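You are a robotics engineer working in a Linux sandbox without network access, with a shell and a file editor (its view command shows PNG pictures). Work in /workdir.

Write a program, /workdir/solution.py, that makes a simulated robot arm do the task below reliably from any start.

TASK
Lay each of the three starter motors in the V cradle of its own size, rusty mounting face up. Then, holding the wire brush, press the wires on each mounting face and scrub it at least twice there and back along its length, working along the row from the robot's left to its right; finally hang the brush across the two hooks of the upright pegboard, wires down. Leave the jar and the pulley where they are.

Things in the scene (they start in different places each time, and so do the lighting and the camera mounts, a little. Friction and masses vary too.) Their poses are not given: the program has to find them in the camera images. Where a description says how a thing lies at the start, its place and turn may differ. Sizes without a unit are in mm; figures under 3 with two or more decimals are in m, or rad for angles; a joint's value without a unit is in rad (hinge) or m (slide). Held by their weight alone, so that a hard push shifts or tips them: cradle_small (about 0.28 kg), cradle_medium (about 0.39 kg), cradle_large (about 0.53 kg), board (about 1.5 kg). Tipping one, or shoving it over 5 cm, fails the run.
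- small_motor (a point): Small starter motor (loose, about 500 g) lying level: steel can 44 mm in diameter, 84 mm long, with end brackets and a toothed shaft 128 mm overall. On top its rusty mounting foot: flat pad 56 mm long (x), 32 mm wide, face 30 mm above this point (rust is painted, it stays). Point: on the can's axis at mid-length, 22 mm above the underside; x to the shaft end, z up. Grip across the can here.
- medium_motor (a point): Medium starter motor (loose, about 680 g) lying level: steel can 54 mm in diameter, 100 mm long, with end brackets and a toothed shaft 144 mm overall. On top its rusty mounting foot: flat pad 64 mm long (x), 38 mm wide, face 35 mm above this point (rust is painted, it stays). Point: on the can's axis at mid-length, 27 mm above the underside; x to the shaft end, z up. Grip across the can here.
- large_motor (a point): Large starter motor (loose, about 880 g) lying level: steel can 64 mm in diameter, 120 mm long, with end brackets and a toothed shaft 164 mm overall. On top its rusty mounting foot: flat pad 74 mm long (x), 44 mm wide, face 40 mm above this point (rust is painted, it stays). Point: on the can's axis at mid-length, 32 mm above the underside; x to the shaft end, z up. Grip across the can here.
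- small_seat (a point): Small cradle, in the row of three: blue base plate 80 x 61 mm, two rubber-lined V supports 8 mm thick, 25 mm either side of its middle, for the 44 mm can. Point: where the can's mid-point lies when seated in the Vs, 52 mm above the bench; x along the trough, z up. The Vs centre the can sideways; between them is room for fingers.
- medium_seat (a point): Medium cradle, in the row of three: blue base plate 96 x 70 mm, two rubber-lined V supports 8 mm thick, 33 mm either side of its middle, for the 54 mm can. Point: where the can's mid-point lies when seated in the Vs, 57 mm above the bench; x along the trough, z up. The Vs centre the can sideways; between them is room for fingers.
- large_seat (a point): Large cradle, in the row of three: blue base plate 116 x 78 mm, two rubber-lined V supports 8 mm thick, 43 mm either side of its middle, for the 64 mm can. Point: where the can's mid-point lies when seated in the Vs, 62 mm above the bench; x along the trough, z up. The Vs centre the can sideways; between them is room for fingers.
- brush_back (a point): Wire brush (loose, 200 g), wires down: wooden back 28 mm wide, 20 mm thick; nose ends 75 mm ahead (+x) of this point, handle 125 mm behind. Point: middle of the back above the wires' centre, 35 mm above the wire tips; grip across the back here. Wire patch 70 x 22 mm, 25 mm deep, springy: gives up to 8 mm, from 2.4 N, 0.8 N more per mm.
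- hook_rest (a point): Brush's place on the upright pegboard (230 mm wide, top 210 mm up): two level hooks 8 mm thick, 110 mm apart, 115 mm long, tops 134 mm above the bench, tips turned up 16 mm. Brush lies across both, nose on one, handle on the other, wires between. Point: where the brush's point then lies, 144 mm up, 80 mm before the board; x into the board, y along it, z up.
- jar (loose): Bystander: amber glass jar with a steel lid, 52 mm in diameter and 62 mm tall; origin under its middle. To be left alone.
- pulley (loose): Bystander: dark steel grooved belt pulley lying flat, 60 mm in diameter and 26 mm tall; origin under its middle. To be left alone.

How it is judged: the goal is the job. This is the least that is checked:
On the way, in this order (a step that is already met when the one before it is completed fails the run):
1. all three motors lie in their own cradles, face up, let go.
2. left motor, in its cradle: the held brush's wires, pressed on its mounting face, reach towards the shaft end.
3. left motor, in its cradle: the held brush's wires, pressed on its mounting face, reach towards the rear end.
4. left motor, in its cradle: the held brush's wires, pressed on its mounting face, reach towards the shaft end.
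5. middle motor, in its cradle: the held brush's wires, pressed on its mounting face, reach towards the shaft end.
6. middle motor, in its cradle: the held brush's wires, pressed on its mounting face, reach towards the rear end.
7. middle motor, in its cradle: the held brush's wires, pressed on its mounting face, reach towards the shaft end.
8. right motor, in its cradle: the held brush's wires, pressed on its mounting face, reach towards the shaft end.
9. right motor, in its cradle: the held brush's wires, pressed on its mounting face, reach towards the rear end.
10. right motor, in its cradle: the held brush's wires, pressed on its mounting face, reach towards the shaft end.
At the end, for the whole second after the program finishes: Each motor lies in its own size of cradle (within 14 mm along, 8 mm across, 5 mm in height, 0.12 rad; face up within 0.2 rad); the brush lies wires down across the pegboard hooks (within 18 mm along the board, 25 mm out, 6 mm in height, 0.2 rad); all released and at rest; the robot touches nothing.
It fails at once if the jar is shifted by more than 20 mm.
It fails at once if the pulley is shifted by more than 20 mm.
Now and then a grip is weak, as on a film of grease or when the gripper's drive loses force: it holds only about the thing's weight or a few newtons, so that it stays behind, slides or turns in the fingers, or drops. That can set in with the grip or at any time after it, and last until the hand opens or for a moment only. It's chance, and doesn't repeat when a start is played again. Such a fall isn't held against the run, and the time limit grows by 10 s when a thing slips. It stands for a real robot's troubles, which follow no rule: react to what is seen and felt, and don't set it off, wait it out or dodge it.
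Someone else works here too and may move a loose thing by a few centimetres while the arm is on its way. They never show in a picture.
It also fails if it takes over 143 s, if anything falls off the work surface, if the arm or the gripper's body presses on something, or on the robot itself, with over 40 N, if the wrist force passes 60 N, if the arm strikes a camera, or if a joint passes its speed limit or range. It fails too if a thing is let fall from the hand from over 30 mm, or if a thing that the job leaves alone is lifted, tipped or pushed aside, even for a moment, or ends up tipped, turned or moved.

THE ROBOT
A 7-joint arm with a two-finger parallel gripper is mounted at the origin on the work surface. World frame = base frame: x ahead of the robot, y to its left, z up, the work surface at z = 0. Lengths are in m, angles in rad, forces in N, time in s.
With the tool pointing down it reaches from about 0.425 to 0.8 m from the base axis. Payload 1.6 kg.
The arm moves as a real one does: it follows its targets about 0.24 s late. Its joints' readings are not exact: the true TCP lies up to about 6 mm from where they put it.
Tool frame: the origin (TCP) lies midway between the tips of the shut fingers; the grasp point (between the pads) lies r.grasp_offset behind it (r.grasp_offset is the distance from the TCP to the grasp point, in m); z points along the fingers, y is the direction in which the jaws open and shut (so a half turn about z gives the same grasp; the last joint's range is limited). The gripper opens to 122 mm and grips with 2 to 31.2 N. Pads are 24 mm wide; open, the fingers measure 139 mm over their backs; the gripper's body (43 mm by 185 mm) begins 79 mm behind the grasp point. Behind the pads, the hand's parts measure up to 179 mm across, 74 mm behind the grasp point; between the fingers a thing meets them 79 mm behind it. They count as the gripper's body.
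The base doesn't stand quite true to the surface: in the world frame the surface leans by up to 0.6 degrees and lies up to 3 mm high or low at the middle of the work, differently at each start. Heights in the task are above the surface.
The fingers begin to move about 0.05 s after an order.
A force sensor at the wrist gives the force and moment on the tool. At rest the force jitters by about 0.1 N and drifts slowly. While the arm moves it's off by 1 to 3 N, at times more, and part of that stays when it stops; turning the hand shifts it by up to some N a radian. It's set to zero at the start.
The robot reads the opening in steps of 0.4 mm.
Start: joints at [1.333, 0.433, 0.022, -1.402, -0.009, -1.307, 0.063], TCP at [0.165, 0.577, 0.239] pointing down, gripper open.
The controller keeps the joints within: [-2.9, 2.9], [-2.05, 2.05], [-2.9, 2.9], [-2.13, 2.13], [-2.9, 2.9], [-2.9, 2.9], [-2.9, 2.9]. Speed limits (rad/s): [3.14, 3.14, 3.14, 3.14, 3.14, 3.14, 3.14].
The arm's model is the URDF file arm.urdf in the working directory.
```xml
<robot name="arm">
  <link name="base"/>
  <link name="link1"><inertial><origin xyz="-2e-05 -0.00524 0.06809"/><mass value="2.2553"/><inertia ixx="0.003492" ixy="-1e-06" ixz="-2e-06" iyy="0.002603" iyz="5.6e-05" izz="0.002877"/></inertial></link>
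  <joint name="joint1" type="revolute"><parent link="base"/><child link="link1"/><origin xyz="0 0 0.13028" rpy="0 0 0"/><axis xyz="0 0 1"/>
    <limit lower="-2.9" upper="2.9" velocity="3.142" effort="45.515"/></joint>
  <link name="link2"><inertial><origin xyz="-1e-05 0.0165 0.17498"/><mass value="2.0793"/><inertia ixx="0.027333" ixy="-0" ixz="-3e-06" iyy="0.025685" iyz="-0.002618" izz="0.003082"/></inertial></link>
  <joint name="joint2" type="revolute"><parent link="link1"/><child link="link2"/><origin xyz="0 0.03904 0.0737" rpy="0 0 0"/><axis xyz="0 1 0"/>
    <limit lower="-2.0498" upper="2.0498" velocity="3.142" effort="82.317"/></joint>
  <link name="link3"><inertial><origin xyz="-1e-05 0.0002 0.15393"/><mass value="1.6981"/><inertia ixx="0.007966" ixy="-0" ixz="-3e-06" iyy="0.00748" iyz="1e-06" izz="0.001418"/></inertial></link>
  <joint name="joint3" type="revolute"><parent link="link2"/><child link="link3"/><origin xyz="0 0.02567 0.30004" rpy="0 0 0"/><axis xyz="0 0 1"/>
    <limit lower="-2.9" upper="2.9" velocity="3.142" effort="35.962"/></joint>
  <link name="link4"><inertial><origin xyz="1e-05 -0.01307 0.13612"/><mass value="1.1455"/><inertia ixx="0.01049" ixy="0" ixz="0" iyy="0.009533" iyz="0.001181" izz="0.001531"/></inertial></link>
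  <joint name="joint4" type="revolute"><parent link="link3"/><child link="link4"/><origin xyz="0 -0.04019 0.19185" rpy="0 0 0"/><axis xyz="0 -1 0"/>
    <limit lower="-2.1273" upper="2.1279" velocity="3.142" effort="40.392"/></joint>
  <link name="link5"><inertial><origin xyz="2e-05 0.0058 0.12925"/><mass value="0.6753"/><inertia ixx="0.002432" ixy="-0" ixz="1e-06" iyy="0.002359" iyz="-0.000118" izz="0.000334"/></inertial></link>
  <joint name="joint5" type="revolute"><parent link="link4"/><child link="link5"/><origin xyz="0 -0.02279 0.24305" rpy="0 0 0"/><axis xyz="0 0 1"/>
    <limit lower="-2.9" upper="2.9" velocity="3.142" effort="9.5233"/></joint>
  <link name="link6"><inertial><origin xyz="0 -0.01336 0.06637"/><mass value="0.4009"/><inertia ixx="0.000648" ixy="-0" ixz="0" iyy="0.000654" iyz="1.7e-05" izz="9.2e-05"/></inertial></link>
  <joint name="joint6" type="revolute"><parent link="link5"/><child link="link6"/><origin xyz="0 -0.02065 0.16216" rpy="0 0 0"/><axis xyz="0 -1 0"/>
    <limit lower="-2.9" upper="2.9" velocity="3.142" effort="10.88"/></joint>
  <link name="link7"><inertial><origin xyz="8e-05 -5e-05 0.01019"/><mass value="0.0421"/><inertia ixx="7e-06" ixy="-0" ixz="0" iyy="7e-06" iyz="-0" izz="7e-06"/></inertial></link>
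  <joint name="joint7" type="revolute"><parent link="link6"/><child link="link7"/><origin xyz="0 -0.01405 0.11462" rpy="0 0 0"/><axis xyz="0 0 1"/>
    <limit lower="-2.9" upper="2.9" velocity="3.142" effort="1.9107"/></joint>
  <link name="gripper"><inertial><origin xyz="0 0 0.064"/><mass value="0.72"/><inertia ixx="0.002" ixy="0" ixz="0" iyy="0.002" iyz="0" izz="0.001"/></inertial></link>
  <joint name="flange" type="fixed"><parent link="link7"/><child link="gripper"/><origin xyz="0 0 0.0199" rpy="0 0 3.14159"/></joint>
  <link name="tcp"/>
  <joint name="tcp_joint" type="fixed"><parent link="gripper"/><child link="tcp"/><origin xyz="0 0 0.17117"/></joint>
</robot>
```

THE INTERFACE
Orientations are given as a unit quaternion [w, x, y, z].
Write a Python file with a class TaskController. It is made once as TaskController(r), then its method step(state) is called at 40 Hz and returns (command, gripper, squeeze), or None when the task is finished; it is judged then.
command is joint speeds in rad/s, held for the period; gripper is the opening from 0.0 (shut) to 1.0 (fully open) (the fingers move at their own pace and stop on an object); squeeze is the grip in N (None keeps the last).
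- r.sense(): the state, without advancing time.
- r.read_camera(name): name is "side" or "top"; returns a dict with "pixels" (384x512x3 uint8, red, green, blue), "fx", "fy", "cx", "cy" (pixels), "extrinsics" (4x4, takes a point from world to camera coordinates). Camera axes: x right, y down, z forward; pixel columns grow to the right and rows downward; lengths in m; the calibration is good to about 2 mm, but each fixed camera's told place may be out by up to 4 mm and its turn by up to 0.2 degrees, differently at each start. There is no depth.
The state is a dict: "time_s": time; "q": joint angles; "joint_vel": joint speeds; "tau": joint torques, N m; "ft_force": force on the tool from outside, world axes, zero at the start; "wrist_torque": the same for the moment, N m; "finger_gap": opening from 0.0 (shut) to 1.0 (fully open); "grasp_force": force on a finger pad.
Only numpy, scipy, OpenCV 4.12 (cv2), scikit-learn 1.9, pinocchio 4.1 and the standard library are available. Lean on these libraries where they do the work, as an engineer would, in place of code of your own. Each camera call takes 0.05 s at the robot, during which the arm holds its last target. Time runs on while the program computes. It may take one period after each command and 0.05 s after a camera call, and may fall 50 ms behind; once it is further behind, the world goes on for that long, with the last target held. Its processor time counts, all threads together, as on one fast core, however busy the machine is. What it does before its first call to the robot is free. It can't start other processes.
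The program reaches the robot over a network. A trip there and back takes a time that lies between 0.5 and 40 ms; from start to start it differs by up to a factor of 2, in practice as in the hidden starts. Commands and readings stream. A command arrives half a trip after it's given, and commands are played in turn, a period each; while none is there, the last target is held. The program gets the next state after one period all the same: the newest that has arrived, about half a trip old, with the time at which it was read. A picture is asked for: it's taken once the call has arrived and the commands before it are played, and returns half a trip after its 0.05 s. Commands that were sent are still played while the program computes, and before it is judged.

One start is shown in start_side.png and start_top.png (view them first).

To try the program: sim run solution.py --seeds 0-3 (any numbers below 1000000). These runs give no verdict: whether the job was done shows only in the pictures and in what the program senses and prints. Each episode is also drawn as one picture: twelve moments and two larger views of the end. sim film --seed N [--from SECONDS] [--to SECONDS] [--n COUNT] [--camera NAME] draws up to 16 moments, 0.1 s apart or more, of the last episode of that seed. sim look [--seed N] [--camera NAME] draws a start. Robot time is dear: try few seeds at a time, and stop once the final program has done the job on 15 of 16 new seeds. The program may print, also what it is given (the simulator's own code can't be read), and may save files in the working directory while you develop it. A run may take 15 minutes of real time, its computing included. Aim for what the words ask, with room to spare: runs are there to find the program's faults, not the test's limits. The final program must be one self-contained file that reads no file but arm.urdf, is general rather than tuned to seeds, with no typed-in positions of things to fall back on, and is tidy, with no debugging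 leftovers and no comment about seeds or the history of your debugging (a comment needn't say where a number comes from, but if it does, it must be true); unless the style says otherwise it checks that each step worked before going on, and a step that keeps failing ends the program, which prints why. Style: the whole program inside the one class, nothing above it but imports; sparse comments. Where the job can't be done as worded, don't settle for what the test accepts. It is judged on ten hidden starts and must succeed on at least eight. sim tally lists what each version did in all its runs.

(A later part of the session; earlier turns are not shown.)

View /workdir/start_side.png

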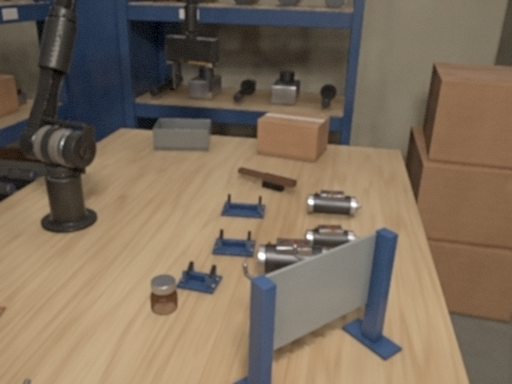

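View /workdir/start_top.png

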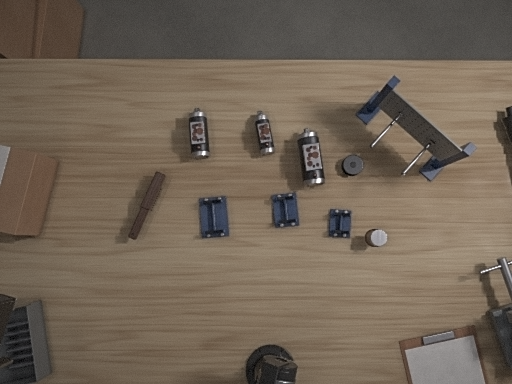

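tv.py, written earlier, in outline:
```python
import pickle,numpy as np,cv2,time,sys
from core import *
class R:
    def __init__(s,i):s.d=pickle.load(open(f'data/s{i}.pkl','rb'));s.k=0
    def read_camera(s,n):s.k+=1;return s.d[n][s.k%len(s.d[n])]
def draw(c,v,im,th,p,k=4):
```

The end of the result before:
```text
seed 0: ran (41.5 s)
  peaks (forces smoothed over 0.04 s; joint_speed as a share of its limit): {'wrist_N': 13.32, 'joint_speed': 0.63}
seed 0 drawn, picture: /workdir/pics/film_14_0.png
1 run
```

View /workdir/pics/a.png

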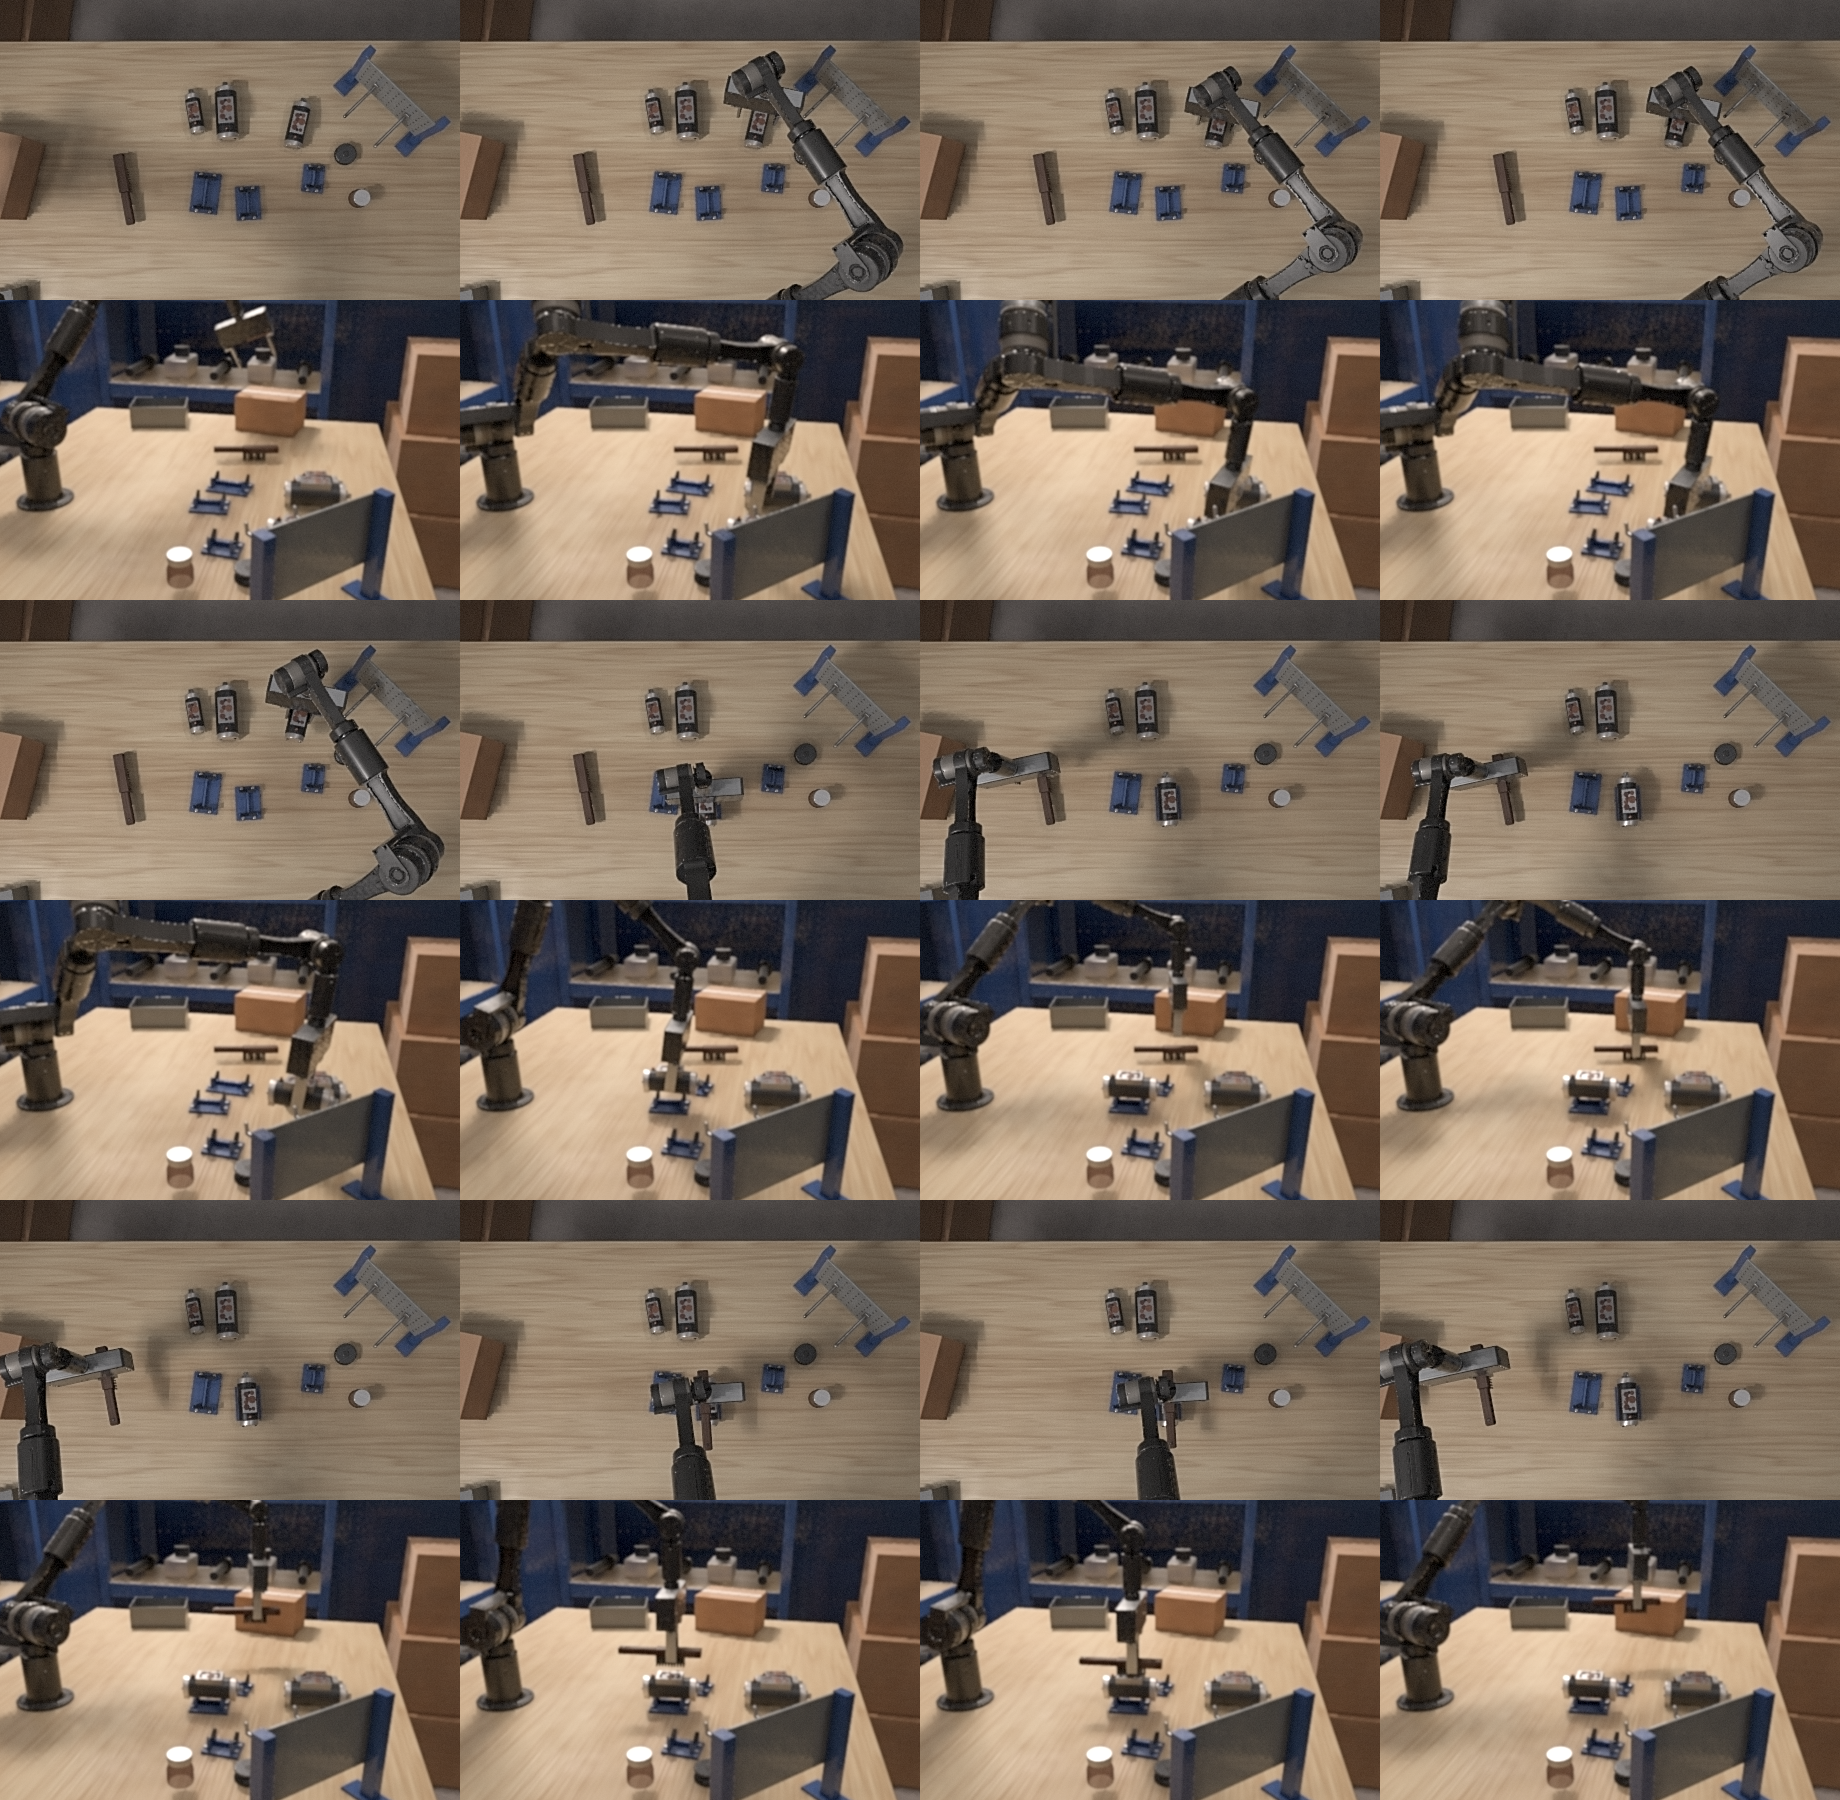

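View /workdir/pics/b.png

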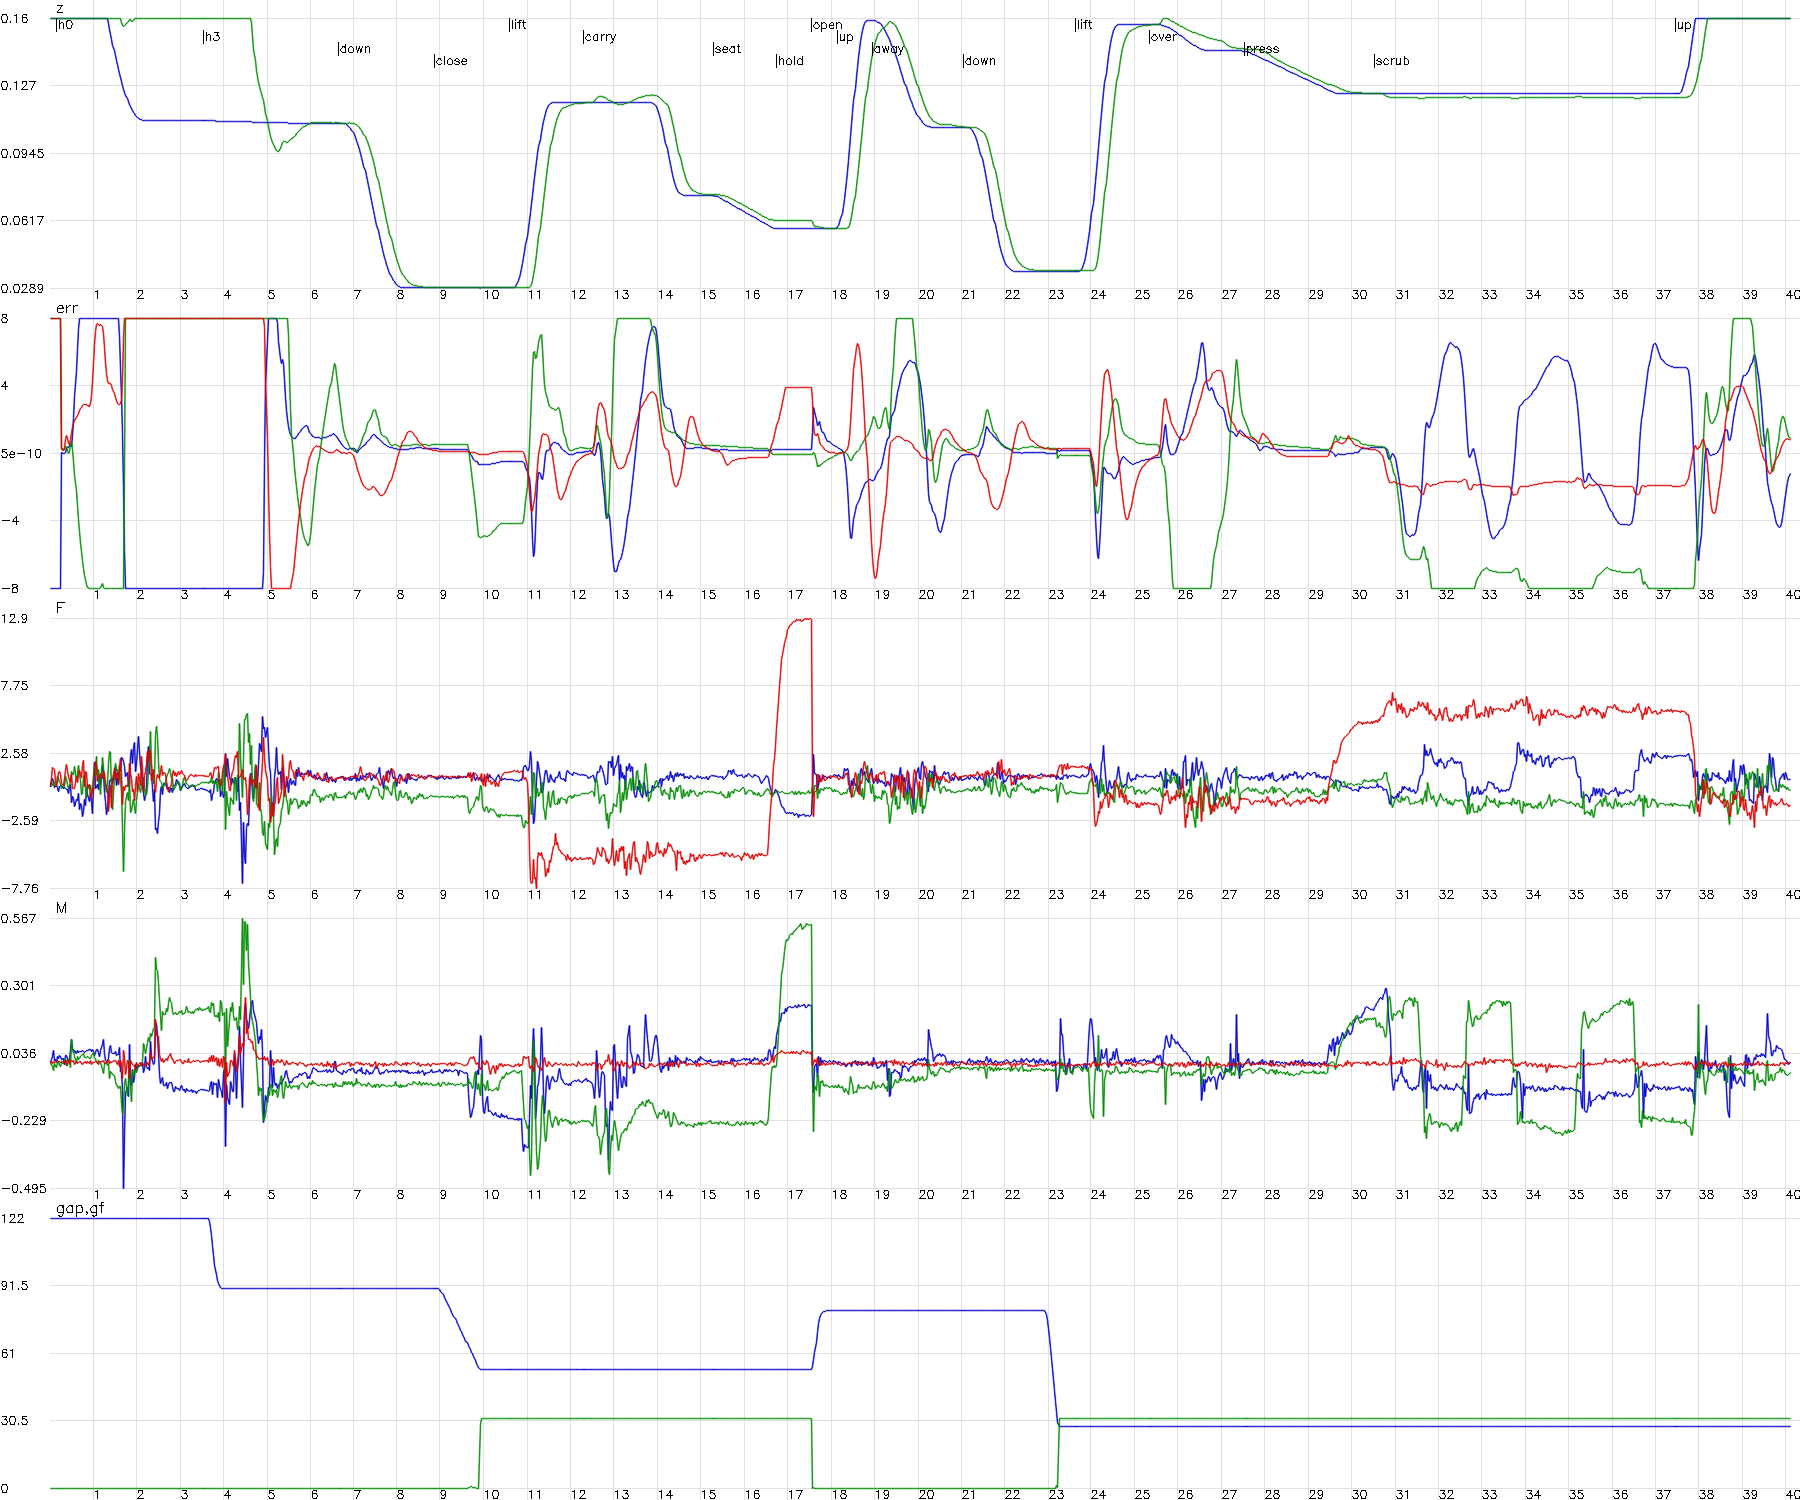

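```bash
cd /workdir; cp data/exp.pkl data/exp2.pkl; cat > t2.py <<'E'
from tv import *
L,S=pickle.load(open('data/exp2.pkl','rb'))
class R2:
    grasp_offset=.0115
    def read_camera(s,n):return s.s[n]
r=R2();c=TaskController(r);O=[]
for k in (6,7,8,11):
    r.s=S[k];v=c.picture('top')
    p,sc=c.refine(v,'can medium',np.array([.4239,.0318,.057,0,0,.0476]));print(k,p,sc,c.refine(v,'pad medium',p,(0,3,5)))
for k,n,(u,w) in((1,'top',(330,140)),(6,'top',(100,220)),(10,'top',(250,220)),(10,'side',(240,200)),(11,'side',(240,190)),(11,'top',(190,220))):
    r.s=S[k];v=c.picture(n);H=c.fk(S[k]['st']['q']);print(S[k]['st']['q'])
    im=cv2.resize(S[k][n]['pixels'][...,::-1],None,fx=4,fy=4,interpolation=cv2.INTER_CUBIC);im=cv2.convertScaleAbs(im,alpha=1.5 if n=='top' else 1.1)
    g=S[k]['st']['finger_gap']*.061+.004
    rows=c.outline([((0,0,.119),(.0215,.0925,.04)),((0,g,.03),(.012,.004,.0415)),((0,-g,.03),(.012,.004,.0415))],(1,1,1),H.actInv(v['eye']))
    for a in c.project(v,rows[:,:3]@H.rotation.T+H.translation):cv2.circle(im,tuple(int(x) for x in (a+.5)*4),1,(0,255,0),-1)
    for a in c.project(v,np.array([m.translation for m in c.data.oMi])):cv2.circle(im,tuple(int(x) for x in (a+.5)*4),4,(0,0,255),-1)
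    O.append(im[4*(w-95):4*(w+95),4*(u-80):4*(u+80)])
cv2.imwrite('pics/a.png',np.vstack([np.hstack(O[:3]),np.hstack(O[3:])]))
for l in L[::8]:
    if l['tag'] in('press','scrub'):print('%.1f'%l['time_s'],l['q']-l['qc'],l['tau'][4:6],l['ft_force'].round(1))
E
python t2.py
```

View /workdir/pics/a.png

```text
6 [0.4248 0.0404 0.057  0.     0.     0.092 ] 0.37331191371223377 (array([0.4253, 0.0404, 0.057 , 0.3778, 0.    , 0.0621]), np.float64(0.5792779630313707))
7 [0.4248 0.041  0.057  0.     0.     0.0857] 0.37867946284716797 (array([0.4252, 0.041 , 0.057 , 0.4024, 0.    , 0.0617]), np.float64(0.6195796018821195))
8 [0.4255 0.0282 0.057  0.     0.     0.0681] 0.35488667103735 (array([0.4258, 0.0282, 0.057 , 0.0216, 0.    , 0.0619]), np.float64(0.6218974960326783))
11 [0.425  0.0284 0.057  0.     0.     0.0728] 0.3646128056607171 (array([0.4257, 0.0284, 0.057 , 0.0305, 0.    , 0.0562]), np.float64(0.632867464163524))
[-0.863   0.9117  1.365  -1.5181 -0.8116 -1.5264  0.7667]
[ 1.1617  0.8706 -0.8469 -1.3919  0.6704 -1.1768  0.0371]
[ 0.0618  0.2346  0.089  -2.0533 -0.0407 -0.8495  0.1297]
[ 0.0618  0.2346  0.089  -2.0533 -0.0407 -0.8495  0.1297]
[ 1.1617  0.7848 -0.8628 -1.3031  0.5924 -1.3113  0.0993]
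[ 1.1617  0.7848 -0.8628 -1.3031  0.5924 -1.3113  0.0993]
27.6 [ 0.0018 -0.0029  0.0008  0.0013 -0.0002 -0.0002  0.0001] [-0.5648 -0.2912] [ 0.5 -0.3 -1. ]
27.8 [ 0.0005 -0.0057  0.0007  0.0029  0.0003 -0.0057 -0.0003] [-0.6082  0.2801] [ 0.5 -0.4 -1.1]
28.0 [ 0.0004 -0.0062  0.0006  0.0033  0.0007 -0.0061 -0.0007] [-0.7778  0.3391] [ 0.9 -0.5 -0.8]
28.2 [ 0.0004 -0.0045  0.0005  0.0033  0.0006 -0.0063 -0.0012] [-0.7169  0.2907] [ 0.5 -0.5 -1.5]
28.4 [ 0.0004 -0.0037  0.0004  0.0034  0.0006 -0.0064 -0.0011] [-0.725   0.2795] [ 0.5 -0.5 -1.1]
28.6 [ 0.0004 -0.0035  0.0003  0.0034  0.0005 -0.0064 -0.0007] [-0.6824  0.3126] [ 0.9 -0.4 -1.2]
28.8 [ 0.0004 -0.0035  0.0002  0.0033  0.0005 -0.0064 -0.0005] [-0.6596  0.2609] [ 0.7 -0.4 -1.3]
29.0 [ 0.0004 -0.0036  0.0001  0.0033  0.0005 -0.0064 -0.0004] [-0.6879  0.2572] [ 0.8 -0.3 -1.1]
29.2 [ 0.0004 -0.0036 -0.      0.0033  0.0005 -0.0064 -0.0004] [-0.746   0.3392] [ 0.7 -0.8 -1.3]
29.4 [ 0.0004 -0.0036 -0.0001  0.0033  0.0005 -0.0064 -0.0004] [-0.6899  0.1965] [ 0.8 -0.4 -1.1]
29.6 [ 0.0023 -0.0047 -0.0001  0.0047  0.0006 -0.0102  0.0011] [-0.759   0.3512] [0.5 0.  1.8]
29.8 [ 0.0022 -0.002  -0.0002  0.0019  0.0002 -0.0042  0.0012] [-0.7654  0.5296] [-0.   0.   3.8]
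30.0 [ 0.002  -0.0008 -0.0001  0.0008  0.0003 -0.0015  0.0008] [-0.8644  0.597 ] [-0.3  0.1  4.6]
30.2 [ 0.0011 -0.0003 -0.0001  0.0006  0.0001 -0.0001 -0.0003] [-0.8481  0.5856] [-0.   0.3  4.8]
30.4 [ 0.0008 -0.0001 -0.      0.0006  0.0003  0.     -0.0006] [-0.902   0.5995] [-0.1  0.4  5. ]
30.6 [ 0.0014 -0.0068  0.0004 -0.0091  0.0007  0.0031  0.0003] [-0.9046  0.4852] [-0.   0.6  5.1]
30.8 [ 0.003  -0.0227  0.0017 -0.037   0.0017  0.0095  0.0024] [-0.7762  0.0516] [-0.8  0.3  6.4]
31.0 [-0.0018 -0.0192  0.0021 -0.0333 -0.001   0.0087 -0.0015] [-0.4917  0.048 ] [-0.5 -1.   5.7]
31.2 [-0.0084 -0.0044 -0.0018 -0.0128 -0.0023  0.0025 -0.0034] [-0.401   0.0702] [-0.1 -0.8  5.6]
31.4 [-0.0102  0.014  -0.0034  0.0133 -0.0041 -0.0054 -0.0062] [-0.3524  0.2833] [-0.4 -1.3  6.1]
31.6 [-0.0132  0.0389 -0.0032  0.0459 -0.0077 -0.0037 -0.0084] [0.0444 0.1501] [ 1.5 -0.9  6.4]
31.8 [-0.0163  0.0426 -0.0032  0.0503 -0.0171 -0.0024 -0.0078] [0.4337 0.027 ] [ 2.5 -1.   5.7]
32.0 [-0.016   0.0271 -0.0045  0.029  -0.0155  0.0032 -0.0053] [ 0.357  -0.0174] [ 2.2 -0.5  5.5]
32.2 [-0.0145  0.0111 -0.0041  0.0078 -0.0141  0.0086  0.0041] [0.4783 0.0264] [ 1.9 -1.1  5. ]
32.4 [-0.0125 -0.0076 -0.0026 -0.0171 -0.0122  0.0148  0.0068] [ 0.3484 -0.2019] [ 1.9 -1.1  5.3]
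32.6 [-0.0093 -0.0317 -0.0029 -0.0493 -0.0058  0.0126  0.0062] [-0.1043  0.109 ] [-0.6 -1.8  6.1]
32.8 [-0.0066 -0.0348 -0.0033 -0.0551 -0.0001  0.0143  0.0072] [-0.3852  0.0841] [-0.6 -1.9  5.7]
33.0 [-0.0074 -0.0195 -0.0027 -0.0342 -0.0015  0.009  -0.0021] [-0.3739  0.0008] [-0.3 -1.2  5.4]
33.2 [-0.0086 -0.0049 -0.0037 -0.0139 -0.0027  0.0028 -0.0036] [-0.3718  0.0899] [ 0.2 -1.2  5.5]
33.4 [-0.0095  0.0042 -0.0043 -0.001  -0.0034 -0.0013 -0.0049] [-0.3643  0.07  ] [-0.2 -1.2  5.9]
33.6 [-0.0108  0.0182 -0.0051  0.0188 -0.0046 -0.0069 -0.0067] [-0.2127  0.7495] [-0.  -1.2  6.1]
33.8 [-0.0128  0.0304 -0.0053  0.0348 -0.0077  0.0015 -0.0068] [ 0.1511 -0.1319] [ 3.4 -1.   6.4]
34.0 [-0.0149  0.0335 -0.0024  0.0383 -0.0161  0.0005 -0.0087] [0.4398 0.0003] [ 2.8 -1.4  6.7]
34.2 [-0.0162  0.0295 -0.0036  0.0324 -0.0159  0.0024 -0.0081] [0.4185 0.0265] [ 2.2 -1.5  5.4]
34.4 [-0.0156  0.0205 -0.004   0.0201 -0.015   0.0056 -0.0012] [0.3456 0.1179] [ 1.8 -1.5  5.3]
34.6 [-0.0147  0.0117 -0.0032  0.0085 -0.0141  0.0086  0.0041] [ 0.4286 -0.0072] [ 2.  -1.1  5.5]
34.8 [-0.014   0.006  -0.0027  0.001  -0.0136  0.0105  0.0049] [0.3927 0.0083] [ 2.1 -1.1  5.5]
35.0 [-0.0129 -0.0043 -0.002  -0.0126 -0.0126  0.0139  0.0063] [ 0.3896 -0.2536] [ 2.2 -1.1  5.5]
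35.2 [-0.011  -0.0188 -0.0019 -0.0314 -0.009   0.0123  0.0069] [ 0.0197 -0.2648] [ 0.8 -1.5  5.5]
35.4 [-0.0088 -0.0254 -0.0046 -0.0416 -0.0017  0.0104  0.0033] [-0.3714  0.0328] [-0.8 -2.1  5.5]
35.6 [-0.0071 -0.0248 -0.0035 -0.0412 -0.001   0.0105  0.003 ] [-0.4254  0.0646] [-0.2 -1.5  5.6]
35.8 [-0.0075 -0.0178 -0.0028 -0.0319 -0.0017  0.0081 -0.0022] [-0.3307  0.0436] [-0.5 -0.7  5.6]
36.0 [-0.0083 -0.0083 -0.0035 -0.0186 -0.0024  0.0042 -0.0032] [-0.3864  0.0421] [-0.3 -1.2  6.3]
36.2 [-0.009  -0.0003 -0.004  -0.0073 -0.0031  0.0006 -0.0043] [-0.4543  0.068 ] [-0.5 -1.4  5.7]
36.4 [-0.0108  0.0184 -0.0051  0.0192 -0.0046 -0.0072 -0.0067] [-0.3926  0.4687] [-0.3 -1.3  5.7]
36.6 [-0.0128  0.0303 -0.0053  0.0348 -0.0074  0.0013 -0.0076] [ 0.2221 -0.0638] [ 2.6 -1.1  5.8]
36.8 [-0.0131  0.0169 -0.0019  0.0159 -0.0146  0.006  -0.0049] [0.3977 0.0616] [ 2.  -1.6  6.1]
37.0 [-0.013   0.0097 -0.0018  0.0059 -0.014   0.009  -0.004 ] [0.402  0.0045] [ 2.4 -1.6  5.5]
37.2 [-0.013   0.008  -0.0018  0.0035 -0.0138  0.0098 -0.0037] [0.3828 0.019 ] [ 2.1 -1.3  5.8]
```

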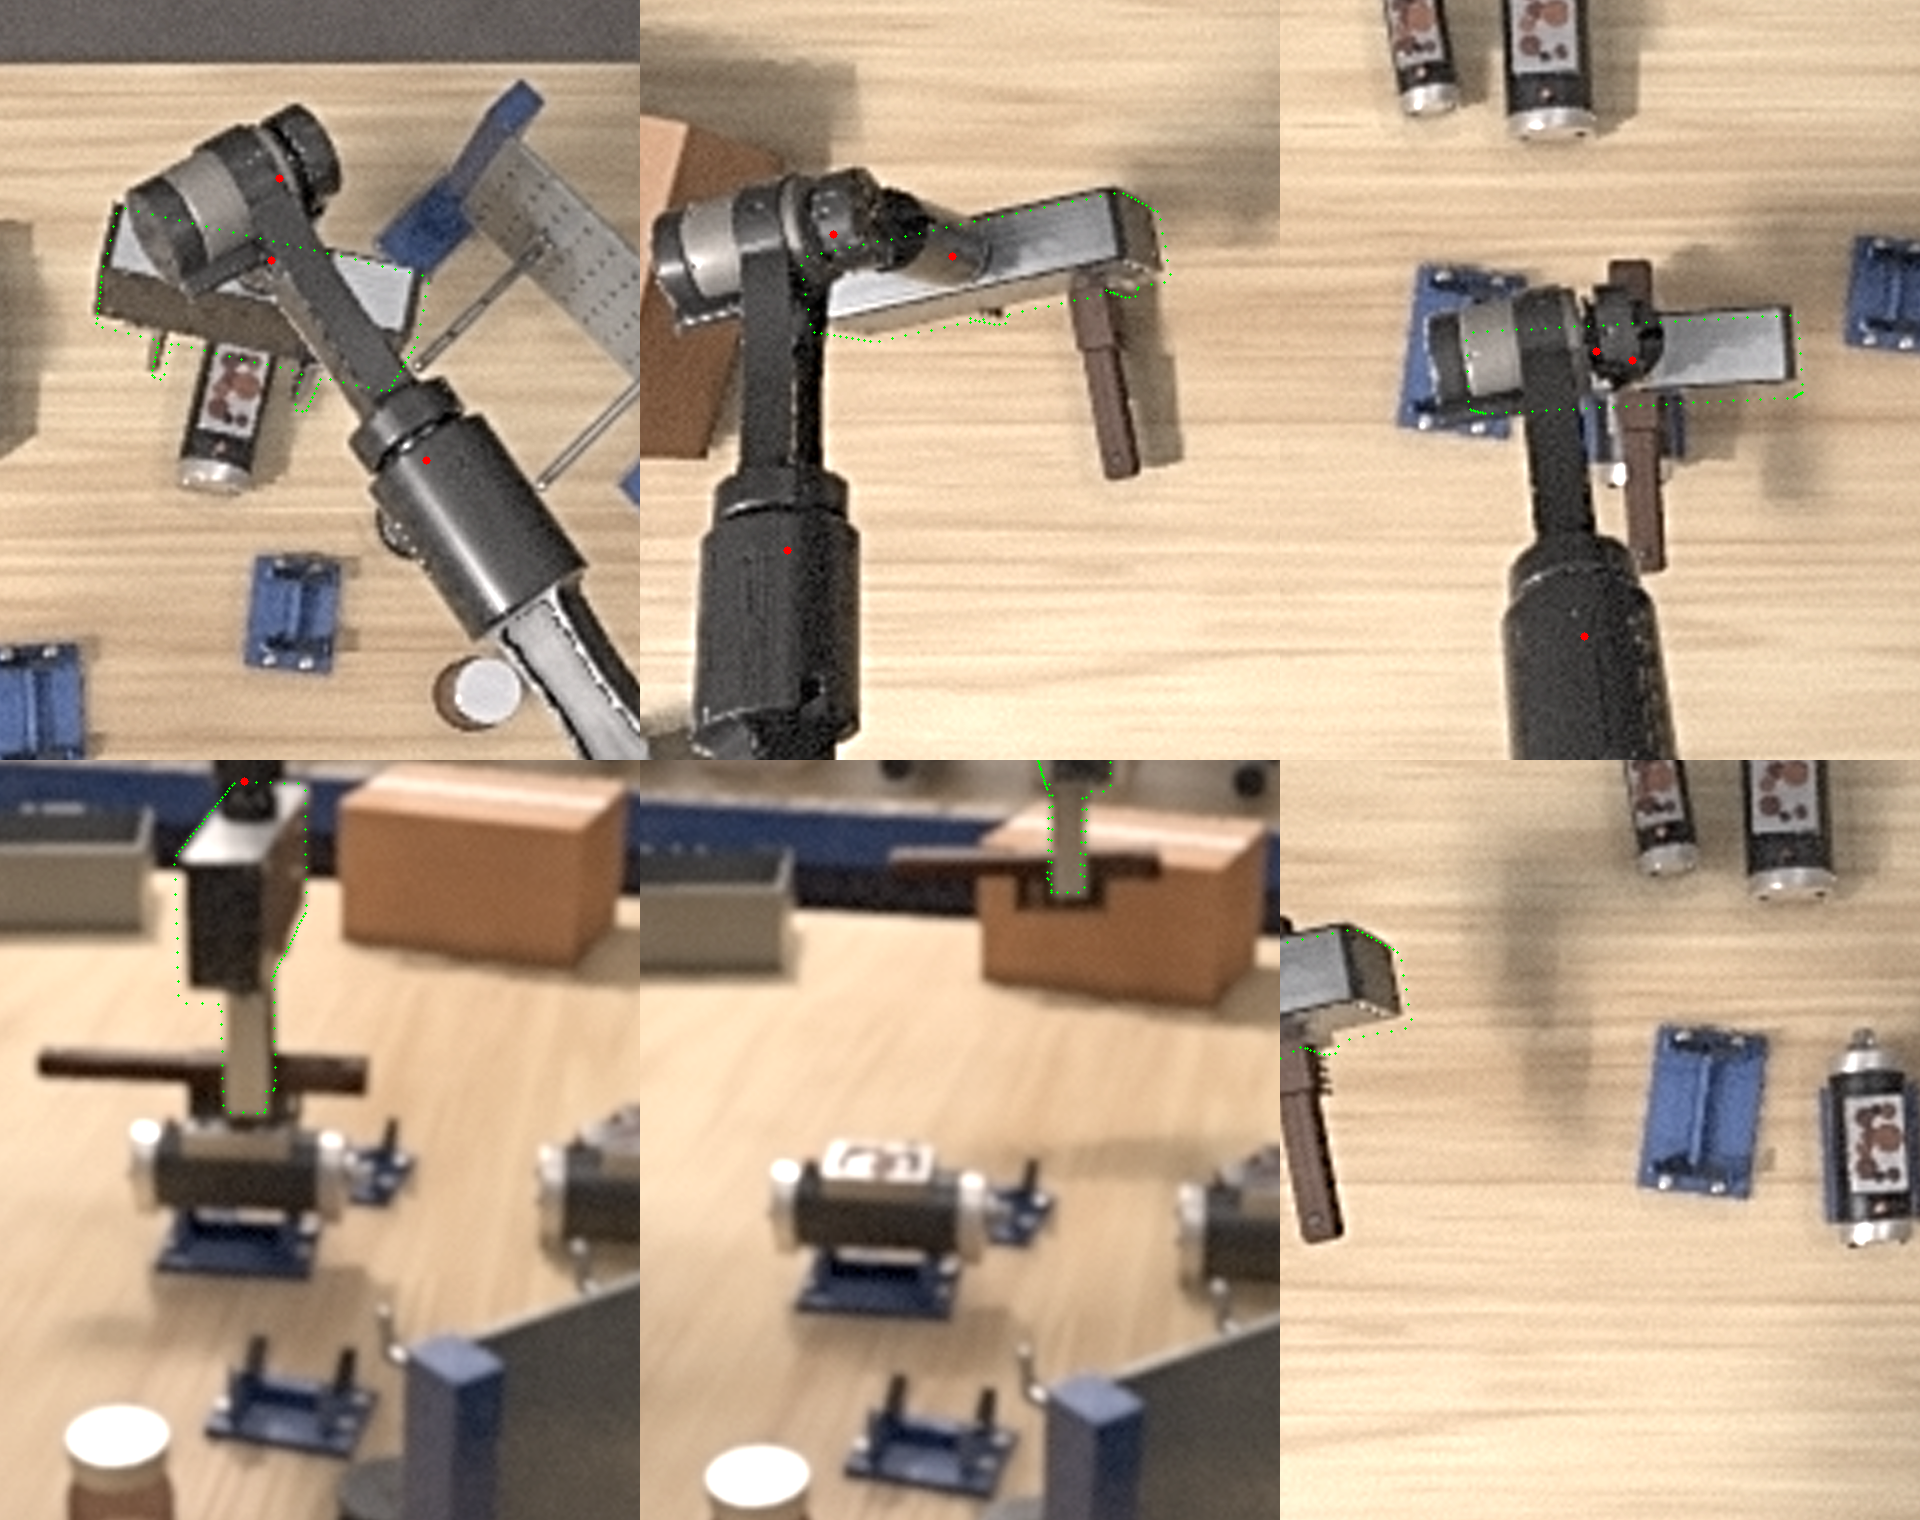

